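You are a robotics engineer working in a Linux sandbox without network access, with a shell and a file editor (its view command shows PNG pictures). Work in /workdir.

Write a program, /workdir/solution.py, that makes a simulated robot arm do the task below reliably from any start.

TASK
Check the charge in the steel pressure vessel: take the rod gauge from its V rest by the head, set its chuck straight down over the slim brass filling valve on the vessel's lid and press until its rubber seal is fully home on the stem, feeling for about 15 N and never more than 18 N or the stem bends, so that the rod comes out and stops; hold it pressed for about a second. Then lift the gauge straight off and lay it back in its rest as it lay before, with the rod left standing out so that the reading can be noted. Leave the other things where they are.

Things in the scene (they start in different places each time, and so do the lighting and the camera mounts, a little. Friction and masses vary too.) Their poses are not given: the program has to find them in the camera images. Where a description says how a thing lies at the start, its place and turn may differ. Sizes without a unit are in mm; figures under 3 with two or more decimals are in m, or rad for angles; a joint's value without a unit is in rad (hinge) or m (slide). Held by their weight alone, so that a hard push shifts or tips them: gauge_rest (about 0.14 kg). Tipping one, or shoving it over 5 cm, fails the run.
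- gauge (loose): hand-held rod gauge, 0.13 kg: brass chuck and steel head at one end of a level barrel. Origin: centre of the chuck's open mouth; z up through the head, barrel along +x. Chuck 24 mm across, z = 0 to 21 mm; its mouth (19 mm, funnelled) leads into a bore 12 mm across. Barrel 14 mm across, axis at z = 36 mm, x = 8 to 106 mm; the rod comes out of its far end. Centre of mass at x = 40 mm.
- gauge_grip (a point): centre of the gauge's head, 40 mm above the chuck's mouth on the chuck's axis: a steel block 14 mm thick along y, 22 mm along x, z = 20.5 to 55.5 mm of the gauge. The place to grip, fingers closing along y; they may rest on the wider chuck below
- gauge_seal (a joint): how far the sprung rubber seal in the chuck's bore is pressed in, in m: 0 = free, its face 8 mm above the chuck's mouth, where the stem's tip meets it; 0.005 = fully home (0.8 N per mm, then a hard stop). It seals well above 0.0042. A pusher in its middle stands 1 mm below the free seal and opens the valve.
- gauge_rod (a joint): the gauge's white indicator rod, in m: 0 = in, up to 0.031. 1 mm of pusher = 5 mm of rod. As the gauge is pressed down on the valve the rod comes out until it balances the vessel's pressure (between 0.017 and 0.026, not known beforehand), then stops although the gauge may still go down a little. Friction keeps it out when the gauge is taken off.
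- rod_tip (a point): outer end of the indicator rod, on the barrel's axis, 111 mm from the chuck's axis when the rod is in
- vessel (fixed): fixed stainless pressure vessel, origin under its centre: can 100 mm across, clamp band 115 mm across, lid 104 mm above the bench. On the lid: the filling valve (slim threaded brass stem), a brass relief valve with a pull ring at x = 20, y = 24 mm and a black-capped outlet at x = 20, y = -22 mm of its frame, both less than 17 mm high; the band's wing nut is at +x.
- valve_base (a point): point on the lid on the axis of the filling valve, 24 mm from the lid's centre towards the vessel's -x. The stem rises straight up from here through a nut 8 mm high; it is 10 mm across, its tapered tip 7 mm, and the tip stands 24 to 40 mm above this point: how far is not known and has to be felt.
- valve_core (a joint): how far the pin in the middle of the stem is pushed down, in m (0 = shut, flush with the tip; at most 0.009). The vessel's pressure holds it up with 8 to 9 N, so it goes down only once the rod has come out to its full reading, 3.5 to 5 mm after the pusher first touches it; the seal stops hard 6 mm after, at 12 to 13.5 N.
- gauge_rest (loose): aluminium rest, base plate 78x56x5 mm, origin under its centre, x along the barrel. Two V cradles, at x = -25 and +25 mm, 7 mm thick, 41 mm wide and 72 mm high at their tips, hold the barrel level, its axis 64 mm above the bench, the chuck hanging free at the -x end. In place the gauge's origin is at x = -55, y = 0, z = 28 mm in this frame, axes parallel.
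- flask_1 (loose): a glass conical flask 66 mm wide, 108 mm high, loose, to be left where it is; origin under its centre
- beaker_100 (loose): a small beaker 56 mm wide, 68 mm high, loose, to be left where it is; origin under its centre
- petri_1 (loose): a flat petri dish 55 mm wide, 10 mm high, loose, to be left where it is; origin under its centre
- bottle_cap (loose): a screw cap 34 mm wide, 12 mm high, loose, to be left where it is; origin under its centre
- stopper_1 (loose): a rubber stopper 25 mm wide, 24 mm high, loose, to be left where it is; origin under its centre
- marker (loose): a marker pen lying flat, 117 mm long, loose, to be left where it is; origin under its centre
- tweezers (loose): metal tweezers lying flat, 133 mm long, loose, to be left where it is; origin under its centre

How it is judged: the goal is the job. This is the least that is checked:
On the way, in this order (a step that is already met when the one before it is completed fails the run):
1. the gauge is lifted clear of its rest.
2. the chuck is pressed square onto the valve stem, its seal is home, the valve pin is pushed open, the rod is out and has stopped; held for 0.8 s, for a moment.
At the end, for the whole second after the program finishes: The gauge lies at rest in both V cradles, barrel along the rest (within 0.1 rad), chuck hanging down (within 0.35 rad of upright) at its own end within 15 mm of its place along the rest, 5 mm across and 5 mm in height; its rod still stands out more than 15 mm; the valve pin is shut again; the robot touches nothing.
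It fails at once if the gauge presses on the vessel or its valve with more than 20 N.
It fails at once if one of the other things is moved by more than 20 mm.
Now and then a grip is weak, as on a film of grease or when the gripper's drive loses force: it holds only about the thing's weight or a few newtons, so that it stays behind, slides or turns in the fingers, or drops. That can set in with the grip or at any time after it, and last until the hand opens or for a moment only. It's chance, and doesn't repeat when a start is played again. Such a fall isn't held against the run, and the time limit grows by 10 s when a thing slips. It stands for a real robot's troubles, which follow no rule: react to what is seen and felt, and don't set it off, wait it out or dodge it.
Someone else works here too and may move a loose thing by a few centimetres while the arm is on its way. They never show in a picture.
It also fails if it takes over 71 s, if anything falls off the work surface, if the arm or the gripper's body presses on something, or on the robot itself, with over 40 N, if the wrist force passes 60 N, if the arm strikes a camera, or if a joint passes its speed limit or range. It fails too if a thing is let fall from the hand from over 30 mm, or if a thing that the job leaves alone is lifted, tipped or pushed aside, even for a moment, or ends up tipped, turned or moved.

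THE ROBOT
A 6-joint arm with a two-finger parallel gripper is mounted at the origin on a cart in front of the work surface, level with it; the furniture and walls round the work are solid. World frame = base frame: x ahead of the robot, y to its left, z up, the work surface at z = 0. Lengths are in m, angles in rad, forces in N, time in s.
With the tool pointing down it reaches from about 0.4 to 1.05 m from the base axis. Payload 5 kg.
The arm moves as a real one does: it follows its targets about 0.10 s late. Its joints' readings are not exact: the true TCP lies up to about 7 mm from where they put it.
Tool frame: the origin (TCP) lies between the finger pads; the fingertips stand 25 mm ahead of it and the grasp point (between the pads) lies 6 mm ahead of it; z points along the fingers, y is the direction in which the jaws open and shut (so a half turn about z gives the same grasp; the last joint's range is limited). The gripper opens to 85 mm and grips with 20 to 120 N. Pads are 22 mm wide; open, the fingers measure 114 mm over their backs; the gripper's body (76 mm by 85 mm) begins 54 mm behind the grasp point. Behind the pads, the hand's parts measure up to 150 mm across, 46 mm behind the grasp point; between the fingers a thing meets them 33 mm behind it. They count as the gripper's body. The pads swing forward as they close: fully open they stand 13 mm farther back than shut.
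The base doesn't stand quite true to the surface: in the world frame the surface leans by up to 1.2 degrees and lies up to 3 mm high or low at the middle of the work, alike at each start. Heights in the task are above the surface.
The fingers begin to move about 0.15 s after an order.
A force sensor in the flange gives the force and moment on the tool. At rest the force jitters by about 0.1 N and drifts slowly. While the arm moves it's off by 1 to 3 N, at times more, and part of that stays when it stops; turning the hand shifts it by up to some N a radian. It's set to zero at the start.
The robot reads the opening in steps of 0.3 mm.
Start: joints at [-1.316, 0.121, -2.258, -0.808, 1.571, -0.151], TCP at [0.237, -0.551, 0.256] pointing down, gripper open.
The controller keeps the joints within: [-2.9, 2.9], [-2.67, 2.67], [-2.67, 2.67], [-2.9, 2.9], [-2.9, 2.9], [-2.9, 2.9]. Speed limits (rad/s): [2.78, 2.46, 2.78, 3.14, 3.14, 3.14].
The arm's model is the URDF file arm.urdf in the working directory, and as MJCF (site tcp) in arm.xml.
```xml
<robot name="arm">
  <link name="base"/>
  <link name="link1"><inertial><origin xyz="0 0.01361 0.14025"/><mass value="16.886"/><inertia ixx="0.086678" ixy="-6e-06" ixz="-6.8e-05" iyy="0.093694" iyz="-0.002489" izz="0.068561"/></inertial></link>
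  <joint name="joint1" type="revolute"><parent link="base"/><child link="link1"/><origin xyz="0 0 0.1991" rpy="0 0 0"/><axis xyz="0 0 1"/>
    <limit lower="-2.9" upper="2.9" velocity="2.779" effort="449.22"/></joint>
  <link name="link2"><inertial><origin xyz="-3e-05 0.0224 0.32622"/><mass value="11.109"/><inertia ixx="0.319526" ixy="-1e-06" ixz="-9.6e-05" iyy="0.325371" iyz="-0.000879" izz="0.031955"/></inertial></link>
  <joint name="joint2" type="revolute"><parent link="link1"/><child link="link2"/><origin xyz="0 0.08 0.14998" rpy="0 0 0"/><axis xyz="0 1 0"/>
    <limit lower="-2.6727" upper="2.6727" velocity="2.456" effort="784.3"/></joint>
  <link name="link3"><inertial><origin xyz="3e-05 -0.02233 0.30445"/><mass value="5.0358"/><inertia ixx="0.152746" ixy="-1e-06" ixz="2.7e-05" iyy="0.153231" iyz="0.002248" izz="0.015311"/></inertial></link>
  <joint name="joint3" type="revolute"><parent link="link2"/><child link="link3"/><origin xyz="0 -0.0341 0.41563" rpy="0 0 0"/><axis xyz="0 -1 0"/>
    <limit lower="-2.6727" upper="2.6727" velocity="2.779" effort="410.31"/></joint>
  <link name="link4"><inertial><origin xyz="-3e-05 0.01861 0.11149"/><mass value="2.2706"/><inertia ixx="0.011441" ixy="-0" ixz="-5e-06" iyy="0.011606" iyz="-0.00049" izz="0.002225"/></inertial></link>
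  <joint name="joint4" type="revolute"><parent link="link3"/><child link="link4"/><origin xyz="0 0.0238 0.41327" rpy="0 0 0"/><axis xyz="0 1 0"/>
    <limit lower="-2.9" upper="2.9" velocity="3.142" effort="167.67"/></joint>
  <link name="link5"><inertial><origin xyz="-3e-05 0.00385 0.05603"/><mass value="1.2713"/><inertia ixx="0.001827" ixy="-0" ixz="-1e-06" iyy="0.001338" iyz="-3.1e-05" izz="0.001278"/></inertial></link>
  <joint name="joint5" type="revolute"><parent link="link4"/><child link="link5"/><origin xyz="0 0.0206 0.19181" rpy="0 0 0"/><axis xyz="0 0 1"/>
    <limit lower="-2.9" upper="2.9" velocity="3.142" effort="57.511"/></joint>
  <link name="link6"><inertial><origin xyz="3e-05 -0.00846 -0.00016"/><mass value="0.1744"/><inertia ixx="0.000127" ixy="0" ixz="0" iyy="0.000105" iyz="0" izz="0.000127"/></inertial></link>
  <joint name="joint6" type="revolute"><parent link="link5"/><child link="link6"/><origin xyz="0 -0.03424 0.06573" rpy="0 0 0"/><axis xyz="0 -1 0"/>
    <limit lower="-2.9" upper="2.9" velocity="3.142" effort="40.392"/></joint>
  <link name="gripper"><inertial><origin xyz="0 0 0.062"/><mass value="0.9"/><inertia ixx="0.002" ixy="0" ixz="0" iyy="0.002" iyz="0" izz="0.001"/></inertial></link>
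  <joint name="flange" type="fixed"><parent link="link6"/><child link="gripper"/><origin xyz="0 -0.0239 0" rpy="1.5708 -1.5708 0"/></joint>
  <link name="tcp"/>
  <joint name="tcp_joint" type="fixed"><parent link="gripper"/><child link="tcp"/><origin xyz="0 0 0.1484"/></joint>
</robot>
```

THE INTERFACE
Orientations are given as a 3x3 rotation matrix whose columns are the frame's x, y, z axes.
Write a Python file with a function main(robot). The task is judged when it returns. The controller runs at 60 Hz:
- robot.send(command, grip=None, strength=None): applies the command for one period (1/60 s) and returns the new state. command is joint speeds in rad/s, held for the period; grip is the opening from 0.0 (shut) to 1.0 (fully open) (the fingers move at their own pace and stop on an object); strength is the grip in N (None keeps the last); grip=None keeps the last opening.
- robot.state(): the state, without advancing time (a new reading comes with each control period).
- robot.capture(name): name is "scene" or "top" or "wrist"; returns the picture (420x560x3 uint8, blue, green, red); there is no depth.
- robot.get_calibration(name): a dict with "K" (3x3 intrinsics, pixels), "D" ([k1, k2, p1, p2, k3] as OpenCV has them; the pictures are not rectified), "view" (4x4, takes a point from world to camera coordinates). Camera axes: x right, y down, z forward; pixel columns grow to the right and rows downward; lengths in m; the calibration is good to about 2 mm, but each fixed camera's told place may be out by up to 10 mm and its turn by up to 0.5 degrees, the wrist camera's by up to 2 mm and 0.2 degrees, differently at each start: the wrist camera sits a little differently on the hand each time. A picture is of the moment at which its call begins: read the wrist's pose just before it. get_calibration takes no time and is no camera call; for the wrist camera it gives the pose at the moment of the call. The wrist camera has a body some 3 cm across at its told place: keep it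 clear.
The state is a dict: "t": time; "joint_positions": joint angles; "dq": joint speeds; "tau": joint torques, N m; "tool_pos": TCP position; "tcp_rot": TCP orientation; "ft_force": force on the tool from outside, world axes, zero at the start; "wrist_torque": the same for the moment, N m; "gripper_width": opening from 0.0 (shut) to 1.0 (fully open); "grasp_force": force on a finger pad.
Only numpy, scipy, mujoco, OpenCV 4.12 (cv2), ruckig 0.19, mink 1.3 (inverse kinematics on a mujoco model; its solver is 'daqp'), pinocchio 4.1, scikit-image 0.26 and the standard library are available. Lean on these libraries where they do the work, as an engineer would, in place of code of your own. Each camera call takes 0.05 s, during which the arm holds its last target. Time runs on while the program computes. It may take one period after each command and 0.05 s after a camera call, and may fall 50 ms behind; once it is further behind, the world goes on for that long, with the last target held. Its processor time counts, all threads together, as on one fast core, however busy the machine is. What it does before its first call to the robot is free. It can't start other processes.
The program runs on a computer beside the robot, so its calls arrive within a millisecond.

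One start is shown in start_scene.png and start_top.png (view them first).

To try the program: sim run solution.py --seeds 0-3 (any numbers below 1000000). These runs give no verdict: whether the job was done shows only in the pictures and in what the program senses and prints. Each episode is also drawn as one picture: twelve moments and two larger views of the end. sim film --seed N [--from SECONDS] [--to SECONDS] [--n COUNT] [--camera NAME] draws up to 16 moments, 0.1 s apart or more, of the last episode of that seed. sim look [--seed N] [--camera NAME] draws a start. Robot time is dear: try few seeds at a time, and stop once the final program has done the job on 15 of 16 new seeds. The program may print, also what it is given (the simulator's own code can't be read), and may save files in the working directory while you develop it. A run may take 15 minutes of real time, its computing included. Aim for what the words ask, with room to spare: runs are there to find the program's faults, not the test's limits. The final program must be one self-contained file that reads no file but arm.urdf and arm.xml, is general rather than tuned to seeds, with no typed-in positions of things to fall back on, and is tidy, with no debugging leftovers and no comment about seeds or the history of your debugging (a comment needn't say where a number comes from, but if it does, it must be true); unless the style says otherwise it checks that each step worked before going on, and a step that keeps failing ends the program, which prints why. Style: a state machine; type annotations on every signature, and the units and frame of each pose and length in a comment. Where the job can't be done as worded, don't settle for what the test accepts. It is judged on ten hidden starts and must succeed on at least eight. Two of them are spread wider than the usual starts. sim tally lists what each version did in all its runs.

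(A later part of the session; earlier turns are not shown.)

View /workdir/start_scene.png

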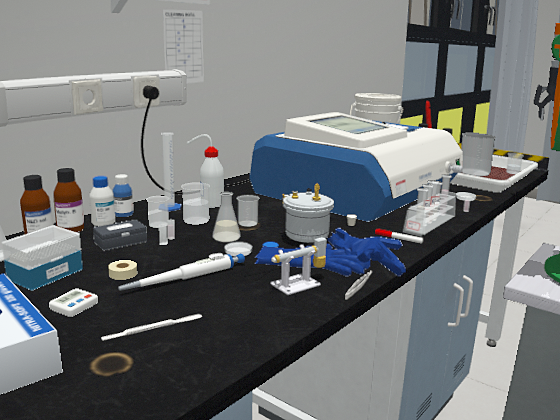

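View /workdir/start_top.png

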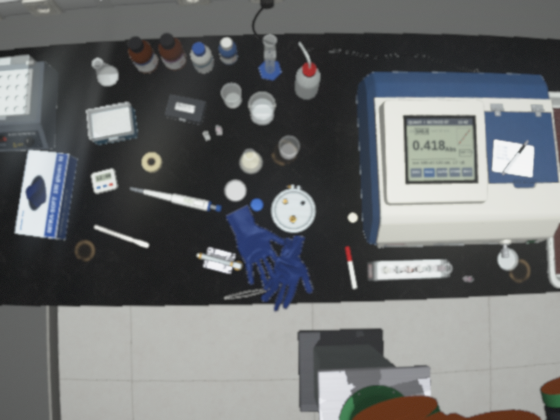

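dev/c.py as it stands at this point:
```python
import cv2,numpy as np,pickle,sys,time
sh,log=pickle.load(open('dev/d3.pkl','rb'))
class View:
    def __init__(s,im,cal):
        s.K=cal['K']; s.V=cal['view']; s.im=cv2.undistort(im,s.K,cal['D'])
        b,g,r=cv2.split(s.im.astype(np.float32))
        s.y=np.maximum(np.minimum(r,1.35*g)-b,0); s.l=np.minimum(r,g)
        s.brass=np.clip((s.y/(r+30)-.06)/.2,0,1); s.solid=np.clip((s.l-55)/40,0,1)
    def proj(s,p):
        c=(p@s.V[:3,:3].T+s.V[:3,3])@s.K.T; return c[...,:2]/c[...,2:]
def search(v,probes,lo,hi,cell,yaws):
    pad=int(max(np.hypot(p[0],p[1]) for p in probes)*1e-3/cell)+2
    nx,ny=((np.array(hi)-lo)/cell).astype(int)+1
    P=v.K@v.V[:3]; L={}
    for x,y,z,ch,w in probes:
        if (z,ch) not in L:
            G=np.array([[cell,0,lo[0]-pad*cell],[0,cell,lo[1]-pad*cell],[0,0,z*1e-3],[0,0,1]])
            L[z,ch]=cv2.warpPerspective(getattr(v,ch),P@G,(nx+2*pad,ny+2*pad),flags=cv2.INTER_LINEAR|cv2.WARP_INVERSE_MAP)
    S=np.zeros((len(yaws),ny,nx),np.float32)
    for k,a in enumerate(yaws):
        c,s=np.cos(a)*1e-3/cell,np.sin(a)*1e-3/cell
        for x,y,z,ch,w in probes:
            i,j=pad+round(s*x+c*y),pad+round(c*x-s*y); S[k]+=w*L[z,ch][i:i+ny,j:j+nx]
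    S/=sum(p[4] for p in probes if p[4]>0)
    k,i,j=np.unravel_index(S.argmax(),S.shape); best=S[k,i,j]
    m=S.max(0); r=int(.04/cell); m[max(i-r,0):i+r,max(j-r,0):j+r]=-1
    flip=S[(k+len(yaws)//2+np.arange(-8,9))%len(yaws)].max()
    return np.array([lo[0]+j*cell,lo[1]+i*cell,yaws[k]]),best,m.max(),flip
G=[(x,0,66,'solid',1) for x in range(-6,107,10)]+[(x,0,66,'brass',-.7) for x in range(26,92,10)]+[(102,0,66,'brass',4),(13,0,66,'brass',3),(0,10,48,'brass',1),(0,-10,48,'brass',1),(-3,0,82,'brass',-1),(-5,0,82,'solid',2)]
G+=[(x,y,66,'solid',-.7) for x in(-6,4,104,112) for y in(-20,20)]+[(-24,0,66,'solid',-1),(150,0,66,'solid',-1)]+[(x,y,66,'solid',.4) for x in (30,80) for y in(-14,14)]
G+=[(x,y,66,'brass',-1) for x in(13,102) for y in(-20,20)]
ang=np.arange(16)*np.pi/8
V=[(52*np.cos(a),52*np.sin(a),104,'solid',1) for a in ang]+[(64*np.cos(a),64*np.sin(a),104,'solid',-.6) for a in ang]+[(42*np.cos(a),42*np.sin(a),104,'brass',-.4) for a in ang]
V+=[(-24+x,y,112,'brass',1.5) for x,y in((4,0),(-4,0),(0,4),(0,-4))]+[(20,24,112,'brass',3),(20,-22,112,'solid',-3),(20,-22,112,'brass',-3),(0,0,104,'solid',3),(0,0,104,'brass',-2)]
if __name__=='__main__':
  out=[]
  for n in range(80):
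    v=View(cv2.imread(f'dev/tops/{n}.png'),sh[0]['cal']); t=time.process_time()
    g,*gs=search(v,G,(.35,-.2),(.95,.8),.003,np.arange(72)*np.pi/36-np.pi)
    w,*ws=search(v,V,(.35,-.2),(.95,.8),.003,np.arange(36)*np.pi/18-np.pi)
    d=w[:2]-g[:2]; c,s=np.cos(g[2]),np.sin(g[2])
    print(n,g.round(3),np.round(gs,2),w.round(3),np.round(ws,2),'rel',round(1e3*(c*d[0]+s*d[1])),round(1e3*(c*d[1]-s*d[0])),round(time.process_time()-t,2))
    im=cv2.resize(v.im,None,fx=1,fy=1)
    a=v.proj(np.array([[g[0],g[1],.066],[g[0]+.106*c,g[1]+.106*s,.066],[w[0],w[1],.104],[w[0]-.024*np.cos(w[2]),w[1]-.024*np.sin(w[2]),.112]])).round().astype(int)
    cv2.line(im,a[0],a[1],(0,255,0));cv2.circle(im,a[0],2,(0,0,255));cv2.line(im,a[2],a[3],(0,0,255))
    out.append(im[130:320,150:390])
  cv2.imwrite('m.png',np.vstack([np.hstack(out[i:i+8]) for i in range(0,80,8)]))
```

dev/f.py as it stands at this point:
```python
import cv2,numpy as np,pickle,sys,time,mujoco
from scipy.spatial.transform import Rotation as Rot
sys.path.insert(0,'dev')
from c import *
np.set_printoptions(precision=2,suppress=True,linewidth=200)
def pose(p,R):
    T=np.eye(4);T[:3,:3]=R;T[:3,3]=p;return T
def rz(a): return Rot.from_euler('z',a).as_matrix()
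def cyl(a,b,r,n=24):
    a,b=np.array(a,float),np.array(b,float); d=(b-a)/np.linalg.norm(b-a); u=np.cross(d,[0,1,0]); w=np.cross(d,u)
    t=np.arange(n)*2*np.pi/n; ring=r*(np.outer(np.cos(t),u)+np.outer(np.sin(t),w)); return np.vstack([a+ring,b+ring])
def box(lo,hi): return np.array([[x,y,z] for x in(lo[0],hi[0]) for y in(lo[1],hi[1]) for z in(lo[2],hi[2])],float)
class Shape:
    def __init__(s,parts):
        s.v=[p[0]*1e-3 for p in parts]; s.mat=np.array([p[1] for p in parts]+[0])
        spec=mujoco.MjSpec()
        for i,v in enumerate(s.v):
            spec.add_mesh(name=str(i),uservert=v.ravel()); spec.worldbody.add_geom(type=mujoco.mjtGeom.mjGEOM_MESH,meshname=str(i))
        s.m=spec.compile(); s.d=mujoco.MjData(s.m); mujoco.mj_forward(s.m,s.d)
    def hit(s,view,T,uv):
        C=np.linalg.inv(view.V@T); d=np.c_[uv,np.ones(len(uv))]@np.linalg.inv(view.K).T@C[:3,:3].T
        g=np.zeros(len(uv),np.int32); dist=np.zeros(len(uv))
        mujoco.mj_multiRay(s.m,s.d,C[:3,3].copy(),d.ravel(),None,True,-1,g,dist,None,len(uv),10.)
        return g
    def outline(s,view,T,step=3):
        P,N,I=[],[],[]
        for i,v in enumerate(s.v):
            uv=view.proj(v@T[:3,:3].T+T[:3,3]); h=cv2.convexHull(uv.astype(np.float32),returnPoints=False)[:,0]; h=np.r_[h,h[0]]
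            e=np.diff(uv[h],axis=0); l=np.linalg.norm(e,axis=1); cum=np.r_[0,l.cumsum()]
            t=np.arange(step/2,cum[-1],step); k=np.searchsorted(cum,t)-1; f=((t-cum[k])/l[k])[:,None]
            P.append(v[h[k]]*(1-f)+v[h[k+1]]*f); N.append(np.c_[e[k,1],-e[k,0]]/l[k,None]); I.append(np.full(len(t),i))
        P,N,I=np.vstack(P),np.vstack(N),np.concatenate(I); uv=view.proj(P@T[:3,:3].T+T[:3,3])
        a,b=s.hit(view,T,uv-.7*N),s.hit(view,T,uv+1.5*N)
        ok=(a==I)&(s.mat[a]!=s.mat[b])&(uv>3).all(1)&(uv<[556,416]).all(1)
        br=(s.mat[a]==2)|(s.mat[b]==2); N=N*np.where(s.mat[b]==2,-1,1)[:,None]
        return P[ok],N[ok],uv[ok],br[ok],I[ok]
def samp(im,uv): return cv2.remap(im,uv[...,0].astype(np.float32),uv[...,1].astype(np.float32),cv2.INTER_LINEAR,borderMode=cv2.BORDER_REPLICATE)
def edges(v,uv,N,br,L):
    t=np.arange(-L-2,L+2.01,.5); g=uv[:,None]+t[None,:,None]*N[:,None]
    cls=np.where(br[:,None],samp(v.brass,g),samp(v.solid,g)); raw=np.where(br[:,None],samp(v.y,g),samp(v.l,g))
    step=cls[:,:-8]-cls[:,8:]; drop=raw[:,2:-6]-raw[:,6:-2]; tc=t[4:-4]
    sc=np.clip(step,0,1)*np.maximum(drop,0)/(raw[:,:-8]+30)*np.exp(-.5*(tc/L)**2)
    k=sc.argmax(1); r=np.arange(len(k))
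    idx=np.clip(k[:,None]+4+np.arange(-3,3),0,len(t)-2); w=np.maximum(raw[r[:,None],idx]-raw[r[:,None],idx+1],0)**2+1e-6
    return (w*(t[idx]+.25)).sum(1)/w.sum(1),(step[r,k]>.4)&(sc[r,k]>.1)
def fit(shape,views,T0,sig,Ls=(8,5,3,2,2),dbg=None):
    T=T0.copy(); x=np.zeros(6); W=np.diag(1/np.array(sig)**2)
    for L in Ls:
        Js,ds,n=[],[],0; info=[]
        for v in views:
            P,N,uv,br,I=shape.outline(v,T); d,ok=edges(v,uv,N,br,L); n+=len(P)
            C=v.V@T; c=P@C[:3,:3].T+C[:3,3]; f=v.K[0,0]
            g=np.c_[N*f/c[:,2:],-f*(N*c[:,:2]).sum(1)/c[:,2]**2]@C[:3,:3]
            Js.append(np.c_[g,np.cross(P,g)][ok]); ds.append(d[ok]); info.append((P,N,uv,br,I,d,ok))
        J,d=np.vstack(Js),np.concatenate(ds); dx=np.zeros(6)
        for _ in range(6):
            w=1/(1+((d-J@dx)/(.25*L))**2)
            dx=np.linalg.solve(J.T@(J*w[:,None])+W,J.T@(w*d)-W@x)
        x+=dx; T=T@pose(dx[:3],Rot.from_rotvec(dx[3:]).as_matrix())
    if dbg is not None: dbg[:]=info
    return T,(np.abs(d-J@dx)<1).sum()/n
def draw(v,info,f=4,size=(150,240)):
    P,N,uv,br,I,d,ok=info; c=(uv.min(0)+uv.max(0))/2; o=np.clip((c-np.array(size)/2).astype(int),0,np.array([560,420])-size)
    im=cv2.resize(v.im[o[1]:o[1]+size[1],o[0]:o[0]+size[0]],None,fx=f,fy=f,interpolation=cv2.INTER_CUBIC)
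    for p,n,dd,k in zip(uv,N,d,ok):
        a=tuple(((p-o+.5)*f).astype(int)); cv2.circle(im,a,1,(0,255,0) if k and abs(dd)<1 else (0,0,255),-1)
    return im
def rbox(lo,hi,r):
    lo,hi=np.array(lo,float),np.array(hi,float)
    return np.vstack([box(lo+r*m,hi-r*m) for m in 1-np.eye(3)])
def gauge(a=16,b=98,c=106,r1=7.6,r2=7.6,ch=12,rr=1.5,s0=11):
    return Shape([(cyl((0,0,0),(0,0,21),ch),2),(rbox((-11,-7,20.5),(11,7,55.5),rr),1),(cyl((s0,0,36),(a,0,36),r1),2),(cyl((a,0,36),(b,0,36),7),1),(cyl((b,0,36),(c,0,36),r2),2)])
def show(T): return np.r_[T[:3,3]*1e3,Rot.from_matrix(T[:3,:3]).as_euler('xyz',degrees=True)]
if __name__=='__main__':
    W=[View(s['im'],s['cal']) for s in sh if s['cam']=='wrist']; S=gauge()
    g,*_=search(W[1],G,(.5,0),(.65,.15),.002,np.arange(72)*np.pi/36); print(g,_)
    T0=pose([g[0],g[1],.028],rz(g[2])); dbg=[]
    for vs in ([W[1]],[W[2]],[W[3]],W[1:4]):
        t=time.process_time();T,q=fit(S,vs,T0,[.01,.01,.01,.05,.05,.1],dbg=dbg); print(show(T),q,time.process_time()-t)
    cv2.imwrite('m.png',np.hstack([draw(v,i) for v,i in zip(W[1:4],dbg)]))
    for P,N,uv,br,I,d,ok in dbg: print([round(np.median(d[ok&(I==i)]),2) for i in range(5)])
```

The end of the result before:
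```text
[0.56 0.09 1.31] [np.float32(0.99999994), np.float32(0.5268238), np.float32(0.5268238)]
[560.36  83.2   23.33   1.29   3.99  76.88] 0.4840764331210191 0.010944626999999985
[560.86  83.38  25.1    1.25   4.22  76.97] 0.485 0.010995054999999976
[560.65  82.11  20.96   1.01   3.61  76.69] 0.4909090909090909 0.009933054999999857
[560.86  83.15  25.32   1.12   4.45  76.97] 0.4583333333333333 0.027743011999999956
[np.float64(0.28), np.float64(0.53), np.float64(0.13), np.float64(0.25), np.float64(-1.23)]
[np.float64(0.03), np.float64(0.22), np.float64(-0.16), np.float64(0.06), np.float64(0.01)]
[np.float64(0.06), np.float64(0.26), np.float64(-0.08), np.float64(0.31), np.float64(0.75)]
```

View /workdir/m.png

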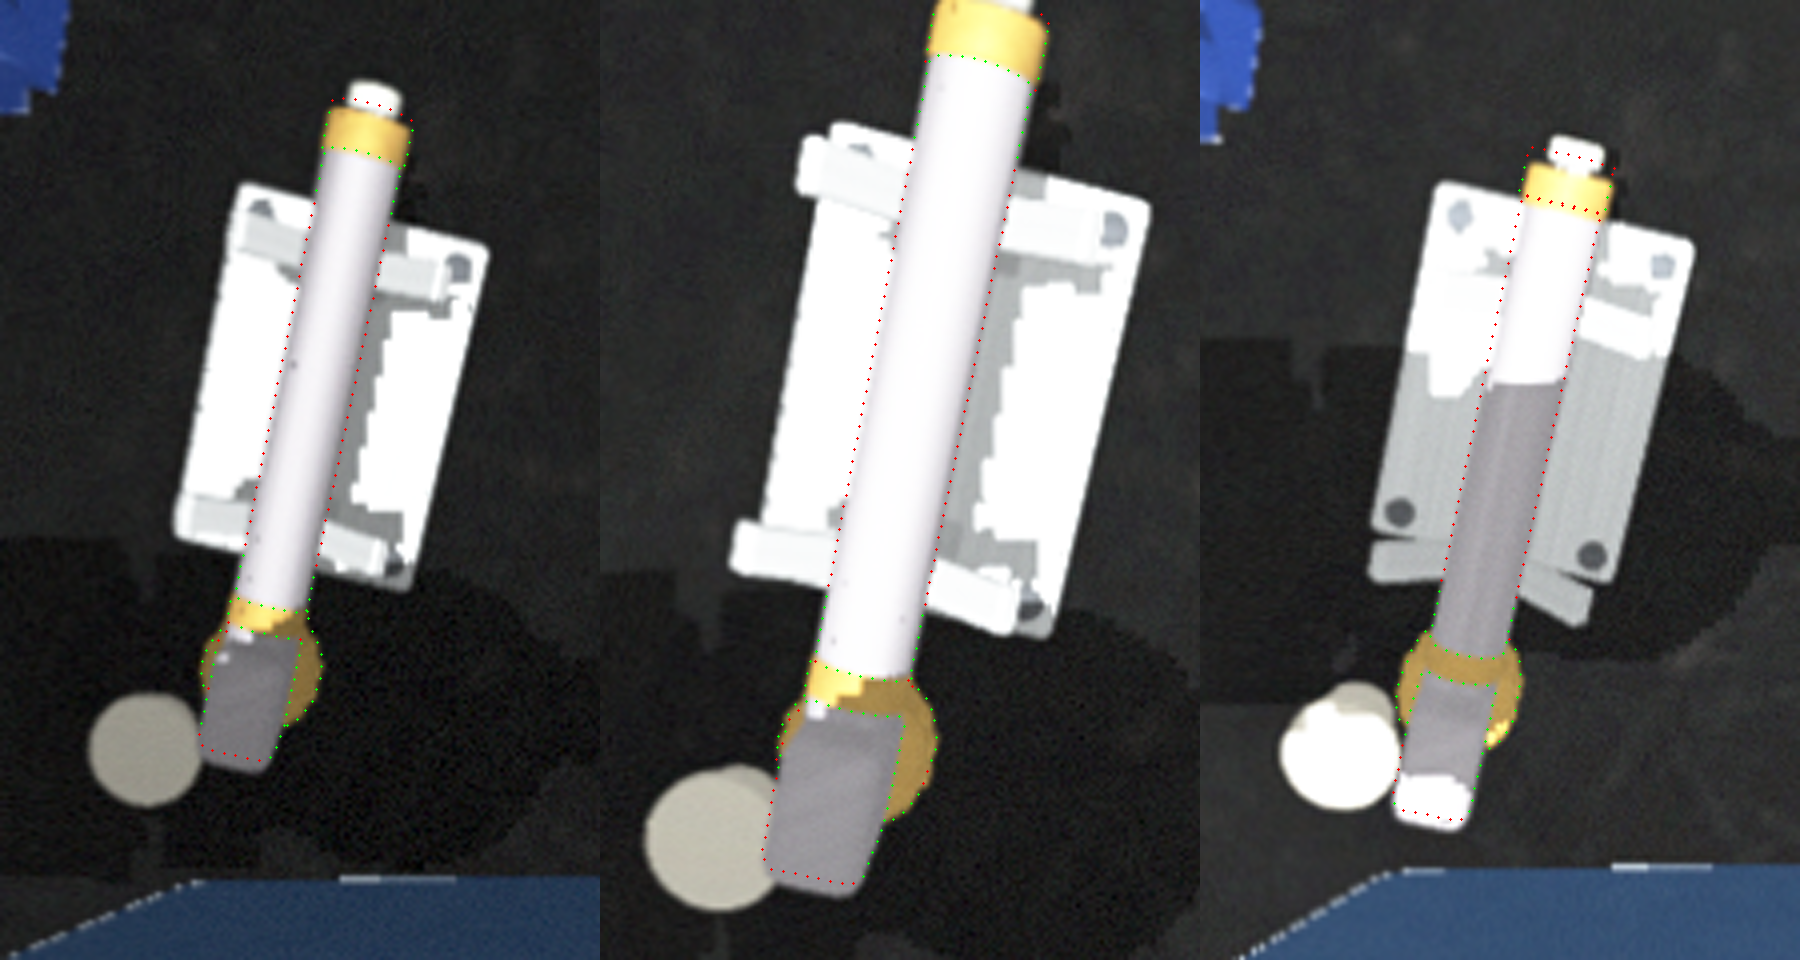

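```bash
cd /workdir; python - <<'E'
import re
b=open('dev/base.py').read(); c=open('dev/c.py').read().split("if __name__")[0].replace("sh,log=pickle.load(open('dev/d3.pkl','rb'))\n","")
f=open('dev/f.py').read().split("if __name__")[0].replace("from c import *","")
open('dev/lib.py','w').write(b+c+f)
E
cat dev/lib.py > dev/p2.py; cat >> dev/p2.py <<'E'
def main(robot):
    S=gauge(a=17.5,b=98.5,c=106)
    a=A(robot); t=a.shot('top','top'); v=View(t['im'],t['cal'])
    g,*_=search(v,G,(.35,-.2),(.95,.8),.003,np.arange(72)*np.pi/36-np.pi)
    w,*_=search(v,V,(.35,-.2),(.95,.8),.003,np.arange(36)*np.pi/18-np.pi); print(g,w)
    R=down(g[2]); q=a.q.copy(); q[0]=0.5; q[5]=-1.07
    p,R0=fk(a.q); a.line(p+[0,0,.12],R0,.7)
    vp=np.r_[w[:2]-.024*np.array([np.cos(w[2]),np.sin(w[2])]),0]
    a.joint(ik(q,vp+[0,0,.3],R),2.0)
    for dy,off in ((0,[0,0,.2]),(0,[-.07,0.02,.19]),(0,[0,.06,.2]),(-np.pi/2,[0,0,.2]),(-np.pi,[0,0,.2])):
        a.line(vp+rz(g[2]+dy)@off,down(g[2]+dy),1.3); a.wait(.5); a.shot('wrist','v')
    gp=np.r_[g[:2],0]; mid=gp+rz(g[2])@[.05,0,0]
    for dy,off in ((-np.pi,[-.03,0,.17]),(-np.pi/2,[0.01,0,.16]),(-np.pi/2,[-.07,0,.16]),(0,[-.03,0.09,.17]),(0,[-.04,0,.14])):
        a.line(mid+rz(g[2]+dy)@off,down(g[2]+dy),1.5); a.wait(.5); s=a.shot('wrist','g')
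    v=View(s['im'],s['cal']); g,*_=search(v,G,g[:2]-.04,g[:2]+.04,.002,g[2]+np.arange(-20,20)*.02)
    T,q=fit(S,[v],pose([g[0],g[1],.028],rz(g[2])),[.01,.01,.01,.002,.002,.1]); print(show(T),q)
    yaw=np.arctan2(T[1,0],T[0,0]); R=down(yaw); p=T[:3,3]
    a.line(p+[0,0,.09],R,1.); a.wait(.5,grip=.35); a.shot('wrist','g')
    a.line(p+[0,0,.052],R,1.); a.wait(.5); a.shot('wrist','g'); a.shot('scene','g')
    a.wait(1.,grip=0,strength=60); a.shot('wrist','h'); print(a.s)
    a.line(p+[0,0,.09],R,1.); a.wait(.5); a.shot('wrist','h'); print(a.s)
    a.line(p+[0,0,.19],R,1.); a.wait(.5); a.shot('wrist','h');a.shot('scene','h');a.shot('top','h')
    for dy,off in ((0,[-.03,0.06,.17]),(0,[-.03,-0.03,.17]),(-np.pi/2,[0.04,0.0,.17]),(-np.pi/2,[0.04,-0.04,.17]),(0,[0,0,.14])):
        a.line(p+rz(yaw)@off,down(yaw+dy),1.5); a.wait(.5); s=a.shot('wrist','h')
    a.line(p+[0,0,.052],R,2.); a.wait(.5); a.wait(.6,grip=.35); a.line(p+[0,0,.15],R,1.); a.wait(.5); a.shot('wrist','e')
    pickle.dump((a.shots,a.log),open('dev/d12.pkl','wb'))
E
sim run dev/p2.py --seeds 12
python -c "
import cv2,numpy as np,pickle
sh,log=pickle.load(open('dev/d12.pkl','rb'))
ims=[s['im'] for s in sh[1:]];print(len(ims))
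ims+=[ims[0]*0]*(-len(ims)%4)
cv2.imwrite('m.png',np.vstack([np.hstack(ims[i:i+4]) for i in range(0,len(ims),4)]))
"
```

View /workdir/m.png

```text
seed 12: ran (46.02 s, 0.17 s of it while the program computed)
  peaks (forces smoothed over 0.04 s; joint_speed as a share of its limit): {'wrist_N': 5.54, 'joint_speed': 0.71}
  printed:
    [0.6  0.19 1.31] [ 0.45  0.33 -0.17]
    [603.32 179.21  21.73   0.03   0.    74.47] 0.4009433962264151
    {'t': 26.5167, 'joint_positions': array([ 0.14,  0.66, -2.21, -1.3 ,  1.57, -1.16]), 'dq': array([ 0.,  0., -0.,  0.,  0., -0.]), 'tau': array([  3.81, -49.21,  24.92,  -8.81,  -0.42,  -0.45]), 'tool_pos': array([0.6 , 0.18, 0.07]), 'tcp_rot': array([[ 0.27,  0.96,  0.  ],
           [ 0.96, -0.27,  0.  ],
           [ 0.  ,  0.  , -1.  ]]), 'ft_force': array([-0.03, -0.43,  5.23]), 'wrist_torque': array([0.05, 0.28, 0.02]), 'grasp_force': 61.64026167942211, 'gripper_width': 0.15175644028103044}
    {'t': 28.0667, 'joint_positions': array([ 0.14,  0.55, -2.22, -1.2 ,  1.57, -1.16]), 'dq': array([ 0.,  0., -0.,  0., -0., -0.]), 'tau': array([  5.13, -61.61,  13.11,  -6.93,  -0.66,  -0.08]), 'tool_pos': array([0.6 , 0.18, 0.11]), 'tcp_rot': array([[ 0.27,  0.96,  0.  ],
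           [ 0.96, -0.27,  0.  ],
           [ 0.  ,  0.  , -1.  ]]), 'ft_force': array([ 1.31, -0.13, -1.29]), 'wrist_torque': array([-0.06,  0.1 , -0.03]), 'grasp_force': 60.80272160936147, 'gripper_width': 0.15175644028103044}
seed 12 drawn, picture: /workdir/pics/film_3_12.png
1 run
24
```

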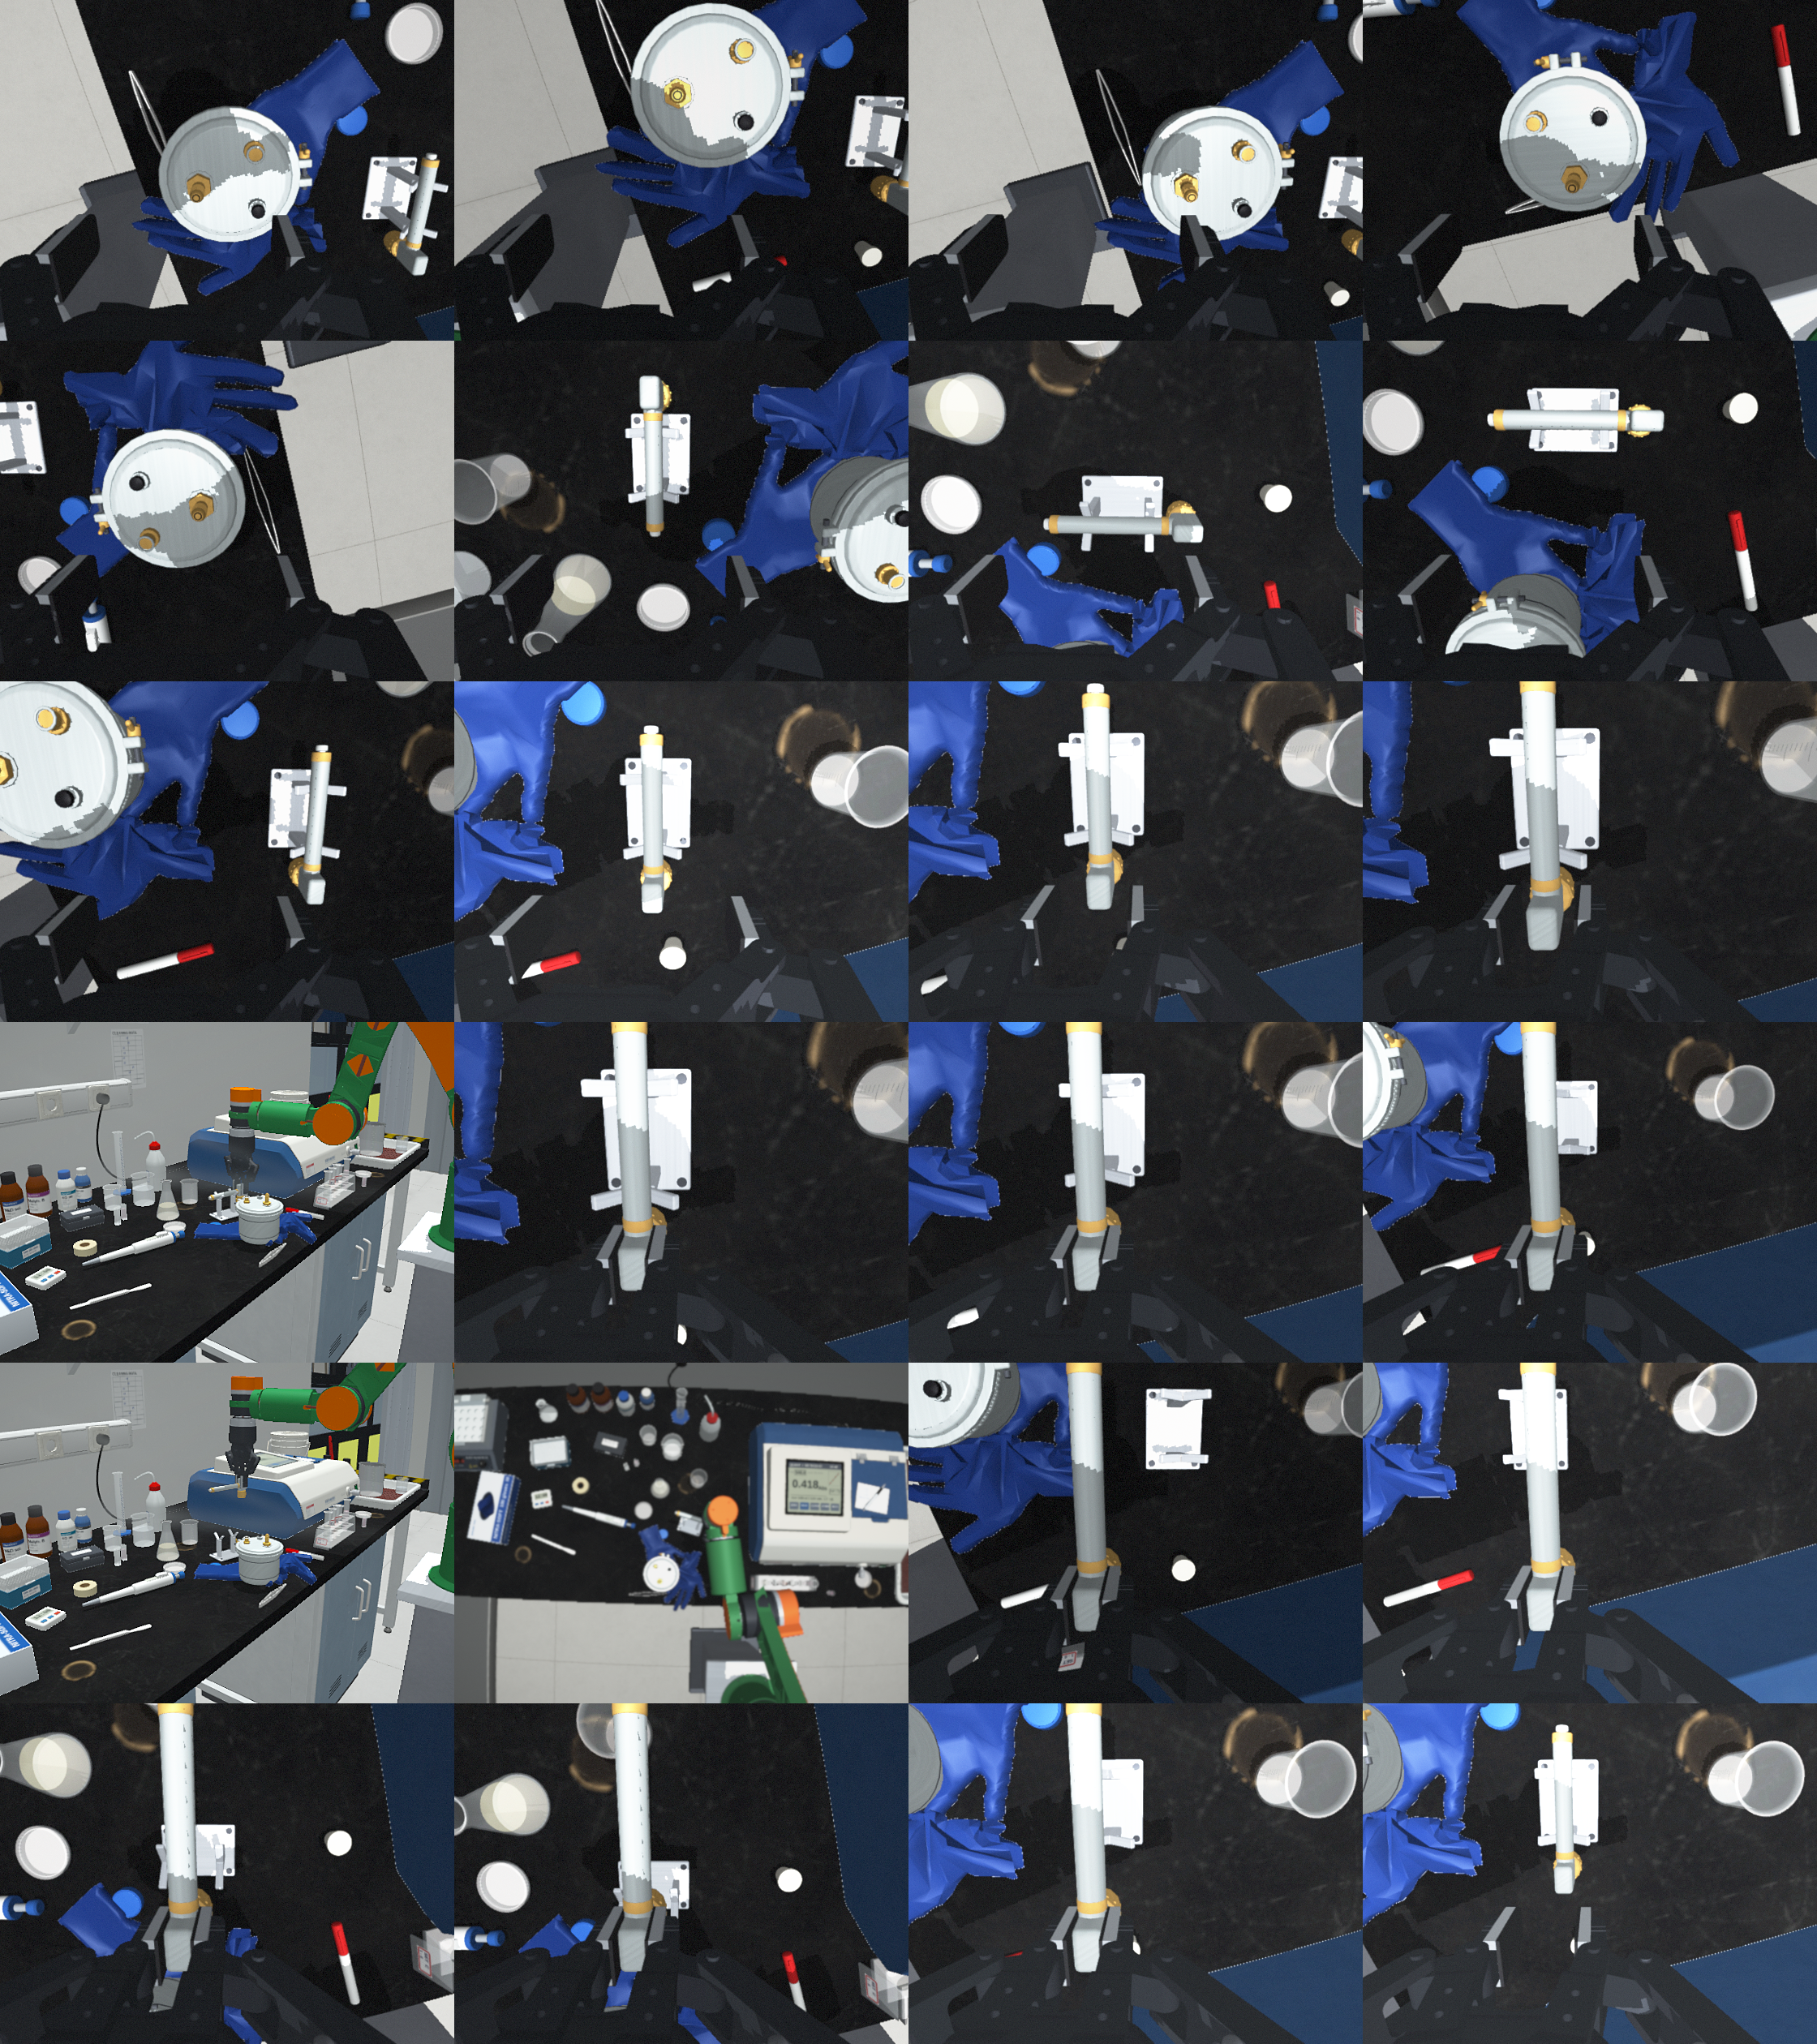

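```bash
cd /workdir; cat > dev/cal.py <<'E'
import sys; sys.path.insert(0,'dev')
from lib import *
from scipy.optimize import least_squares
sh,log=pickle.load(open('dev/d12.pkl','rb'))
gs=[s for s in sh if s['tag']=='g' and s['cam']=='wrist']
W=[View(s['im'],s['cal']) for s in gs]; V0=[v.V.copy() for v in W]
names='n0 n1 r1 f0 f1 r2 chr chz hx0 hx1 hy hz rb'.split()
def parts(p):
    n0,n1,r1,f0,f1,r2,chr,chz,hx0,hx1,hy,hz,rb=p
    return [(cyl((0,0,0),(0,0,chz),chr),2),(rbox((hx0,-hy,20.5),(hx1,hy,hz),1.5),1),(cyl((n0,0,36),(n1,0,36),r1),2),(cyl((n1,0,36),(f0,0,36),rb),1),(cyl((f0,0,36),(f1,0,36),r2),2)]
p0=np.array([11,17.5,7.6,98.5,106,7.6,12,21,-11,11,7,55.5,7]); p=p0.copy()
T0=pose([.6033,.1792,.0217],rz(1.3)); x=np.zeros(12)
def dT(x): return pose(x[:3]*1e-3,Rot.from_rotvec(x[3:]*1e-2).as_matrix())
def data(p,x,L):
    S=Shape(parts(p)); out=[]
    for v,V in zip(W,V0):
        v.V=dT(x[6:])@V; T=T0@dT(x[:6]); P,N,uv,br,I=S.outline(v,T,2); d,ok=edges(v,uv,N,br,L)
        out.append((P,N,uv,br,I,d,ok))
    return S,out
for L in (10,6,4,3,2,2,2):
    S,out=data(p,x,L); Wt=[]
    from scipy.optimize import nnls
    for P,N,uv,br,I,d,ok in out:
        Wt.append([nnls(np.r_[S.v[i].T*1e3,[np.full(len(S.v[i]),100.)]],np.r_[q*1e3,100.])[0] for q,i in zip(P[ok],I[ok])])
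    def res(z):
        pp,xx=z[:13],z[13:]; pv=[a[0]*1e-3 for a in parts(pp)]; r=[]; T=T0@dT(xx[:6])
        for v,V,(P,N,uv,br,I,d,ok),w in zip(W,V0,out,Wt):
            v.V=dT(xx[6:])@V; Q=np.array([ww@pv[i] for ww,i in zip(w,I[ok])])
            r.append(((v.proj(Q@T[:3,:3].T+T[:3,3])-uv[ok])*N[ok]).sum(1)-d[ok])
        return np.r_[np.concatenate(r),(pp-p0)*np.array([3,.1,.1,.1,.1,.1,.3,3,.1,.1,.3,.3,.3]),xx[6:9]*.3,xx[9:]*3]
    o=least_squares(res,np.r_[p,x],loss='cauchy',f_scale=L/4,max_nfev=8); p,x=o.x[:13],o.x[13:]
    print(L,p,show(T0@dT(x[:6])),x[6:],np.median(np.abs(o.fun)))
S,out=data(p,x,2)
ims=[draw(v,i,3,(200,300)) for v,i in zip(W,out)]; ims+=[ims[0]*0]*(-len(ims)%4)
cv2.imwrite('m.png',np.vstack([np.hstack(ims[i:i+4]) for i in range(0,len(ims),4)]))
E
python dev/cal.py
```

View /workdir/m.png

```text
10 [ 13.4   18.77   7.2   99.1  105.65   7.37  11.82  20.67 -10.79  11.35   6.74  54.39   6.92] [602.71 177.97  22.77   0.8    0.92  74.23] [ 0.47 -0.75 -1.31 -0.41 -0.37 -0.5 ] 0.23181003007993928
6 [ 13.63  19.01   7.2   99.25 105.8    7.39  12.02  18.19 -10.6   11.28   6.73  54.29   6.91] [602.61 177.77  24.25   0.83   0.95  74.21] [ 0.59 -1.14 -0.08 -0.4  -0.43 -0.54] 0.222902431757857
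4 [ 13.71  19.09   7.2   99.34 105.89   7.39  12.04  17.97 -10.48  11.28   6.74  54.39   6.92] [602.59 177.71  24.18   0.83   0.91  74.2 ] [ 0.58 -1.16 -0.09 -0.41 -0.43 -0.56] 0.21530388390997635
3 [ 13.76  19.15   7.2   99.41 105.96   7.39  12.02  17.99 -10.41  11.35   6.74  54.46   6.92] [602.58 177.66  24.12   0.82   0.87  74.2 ] [ 0.58 -1.15 -0.08 -0.41 -0.43 -0.55] 0.20969477191233898
2 [ 13.8   19.19   7.21  99.47 106.02   7.39  11.99  18.15 -10.35  11.44   6.75  54.53   6.92] [602.6  177.64  24.04   0.79   0.81  74.21] [ 0.56 -1.15 -0.06 -0.41 -0.42 -0.55] 0.1980093801088339
2 [ 13.82  19.22   7.21  99.5  106.04   7.39  11.99  18.16 -10.32  11.5    6.75  54.55   6.92] [602.6  177.63  24.     0.79   0.79  74.2 ] [ 0.55 -1.16 -0.06 -0.41 -0.42 -0.55] 0.19750264406215148
2 [ 13.83  19.23   7.21  99.5  106.05   7.38  11.98  18.16 -10.31  11.52   6.75  54.55   6.92] [602.6  177.62  24.     0.78   0.78  74.2 ] [ 0.55 -1.16 -0.06 -0.41 -0.42 -0.55] 0.19520321197766027
```

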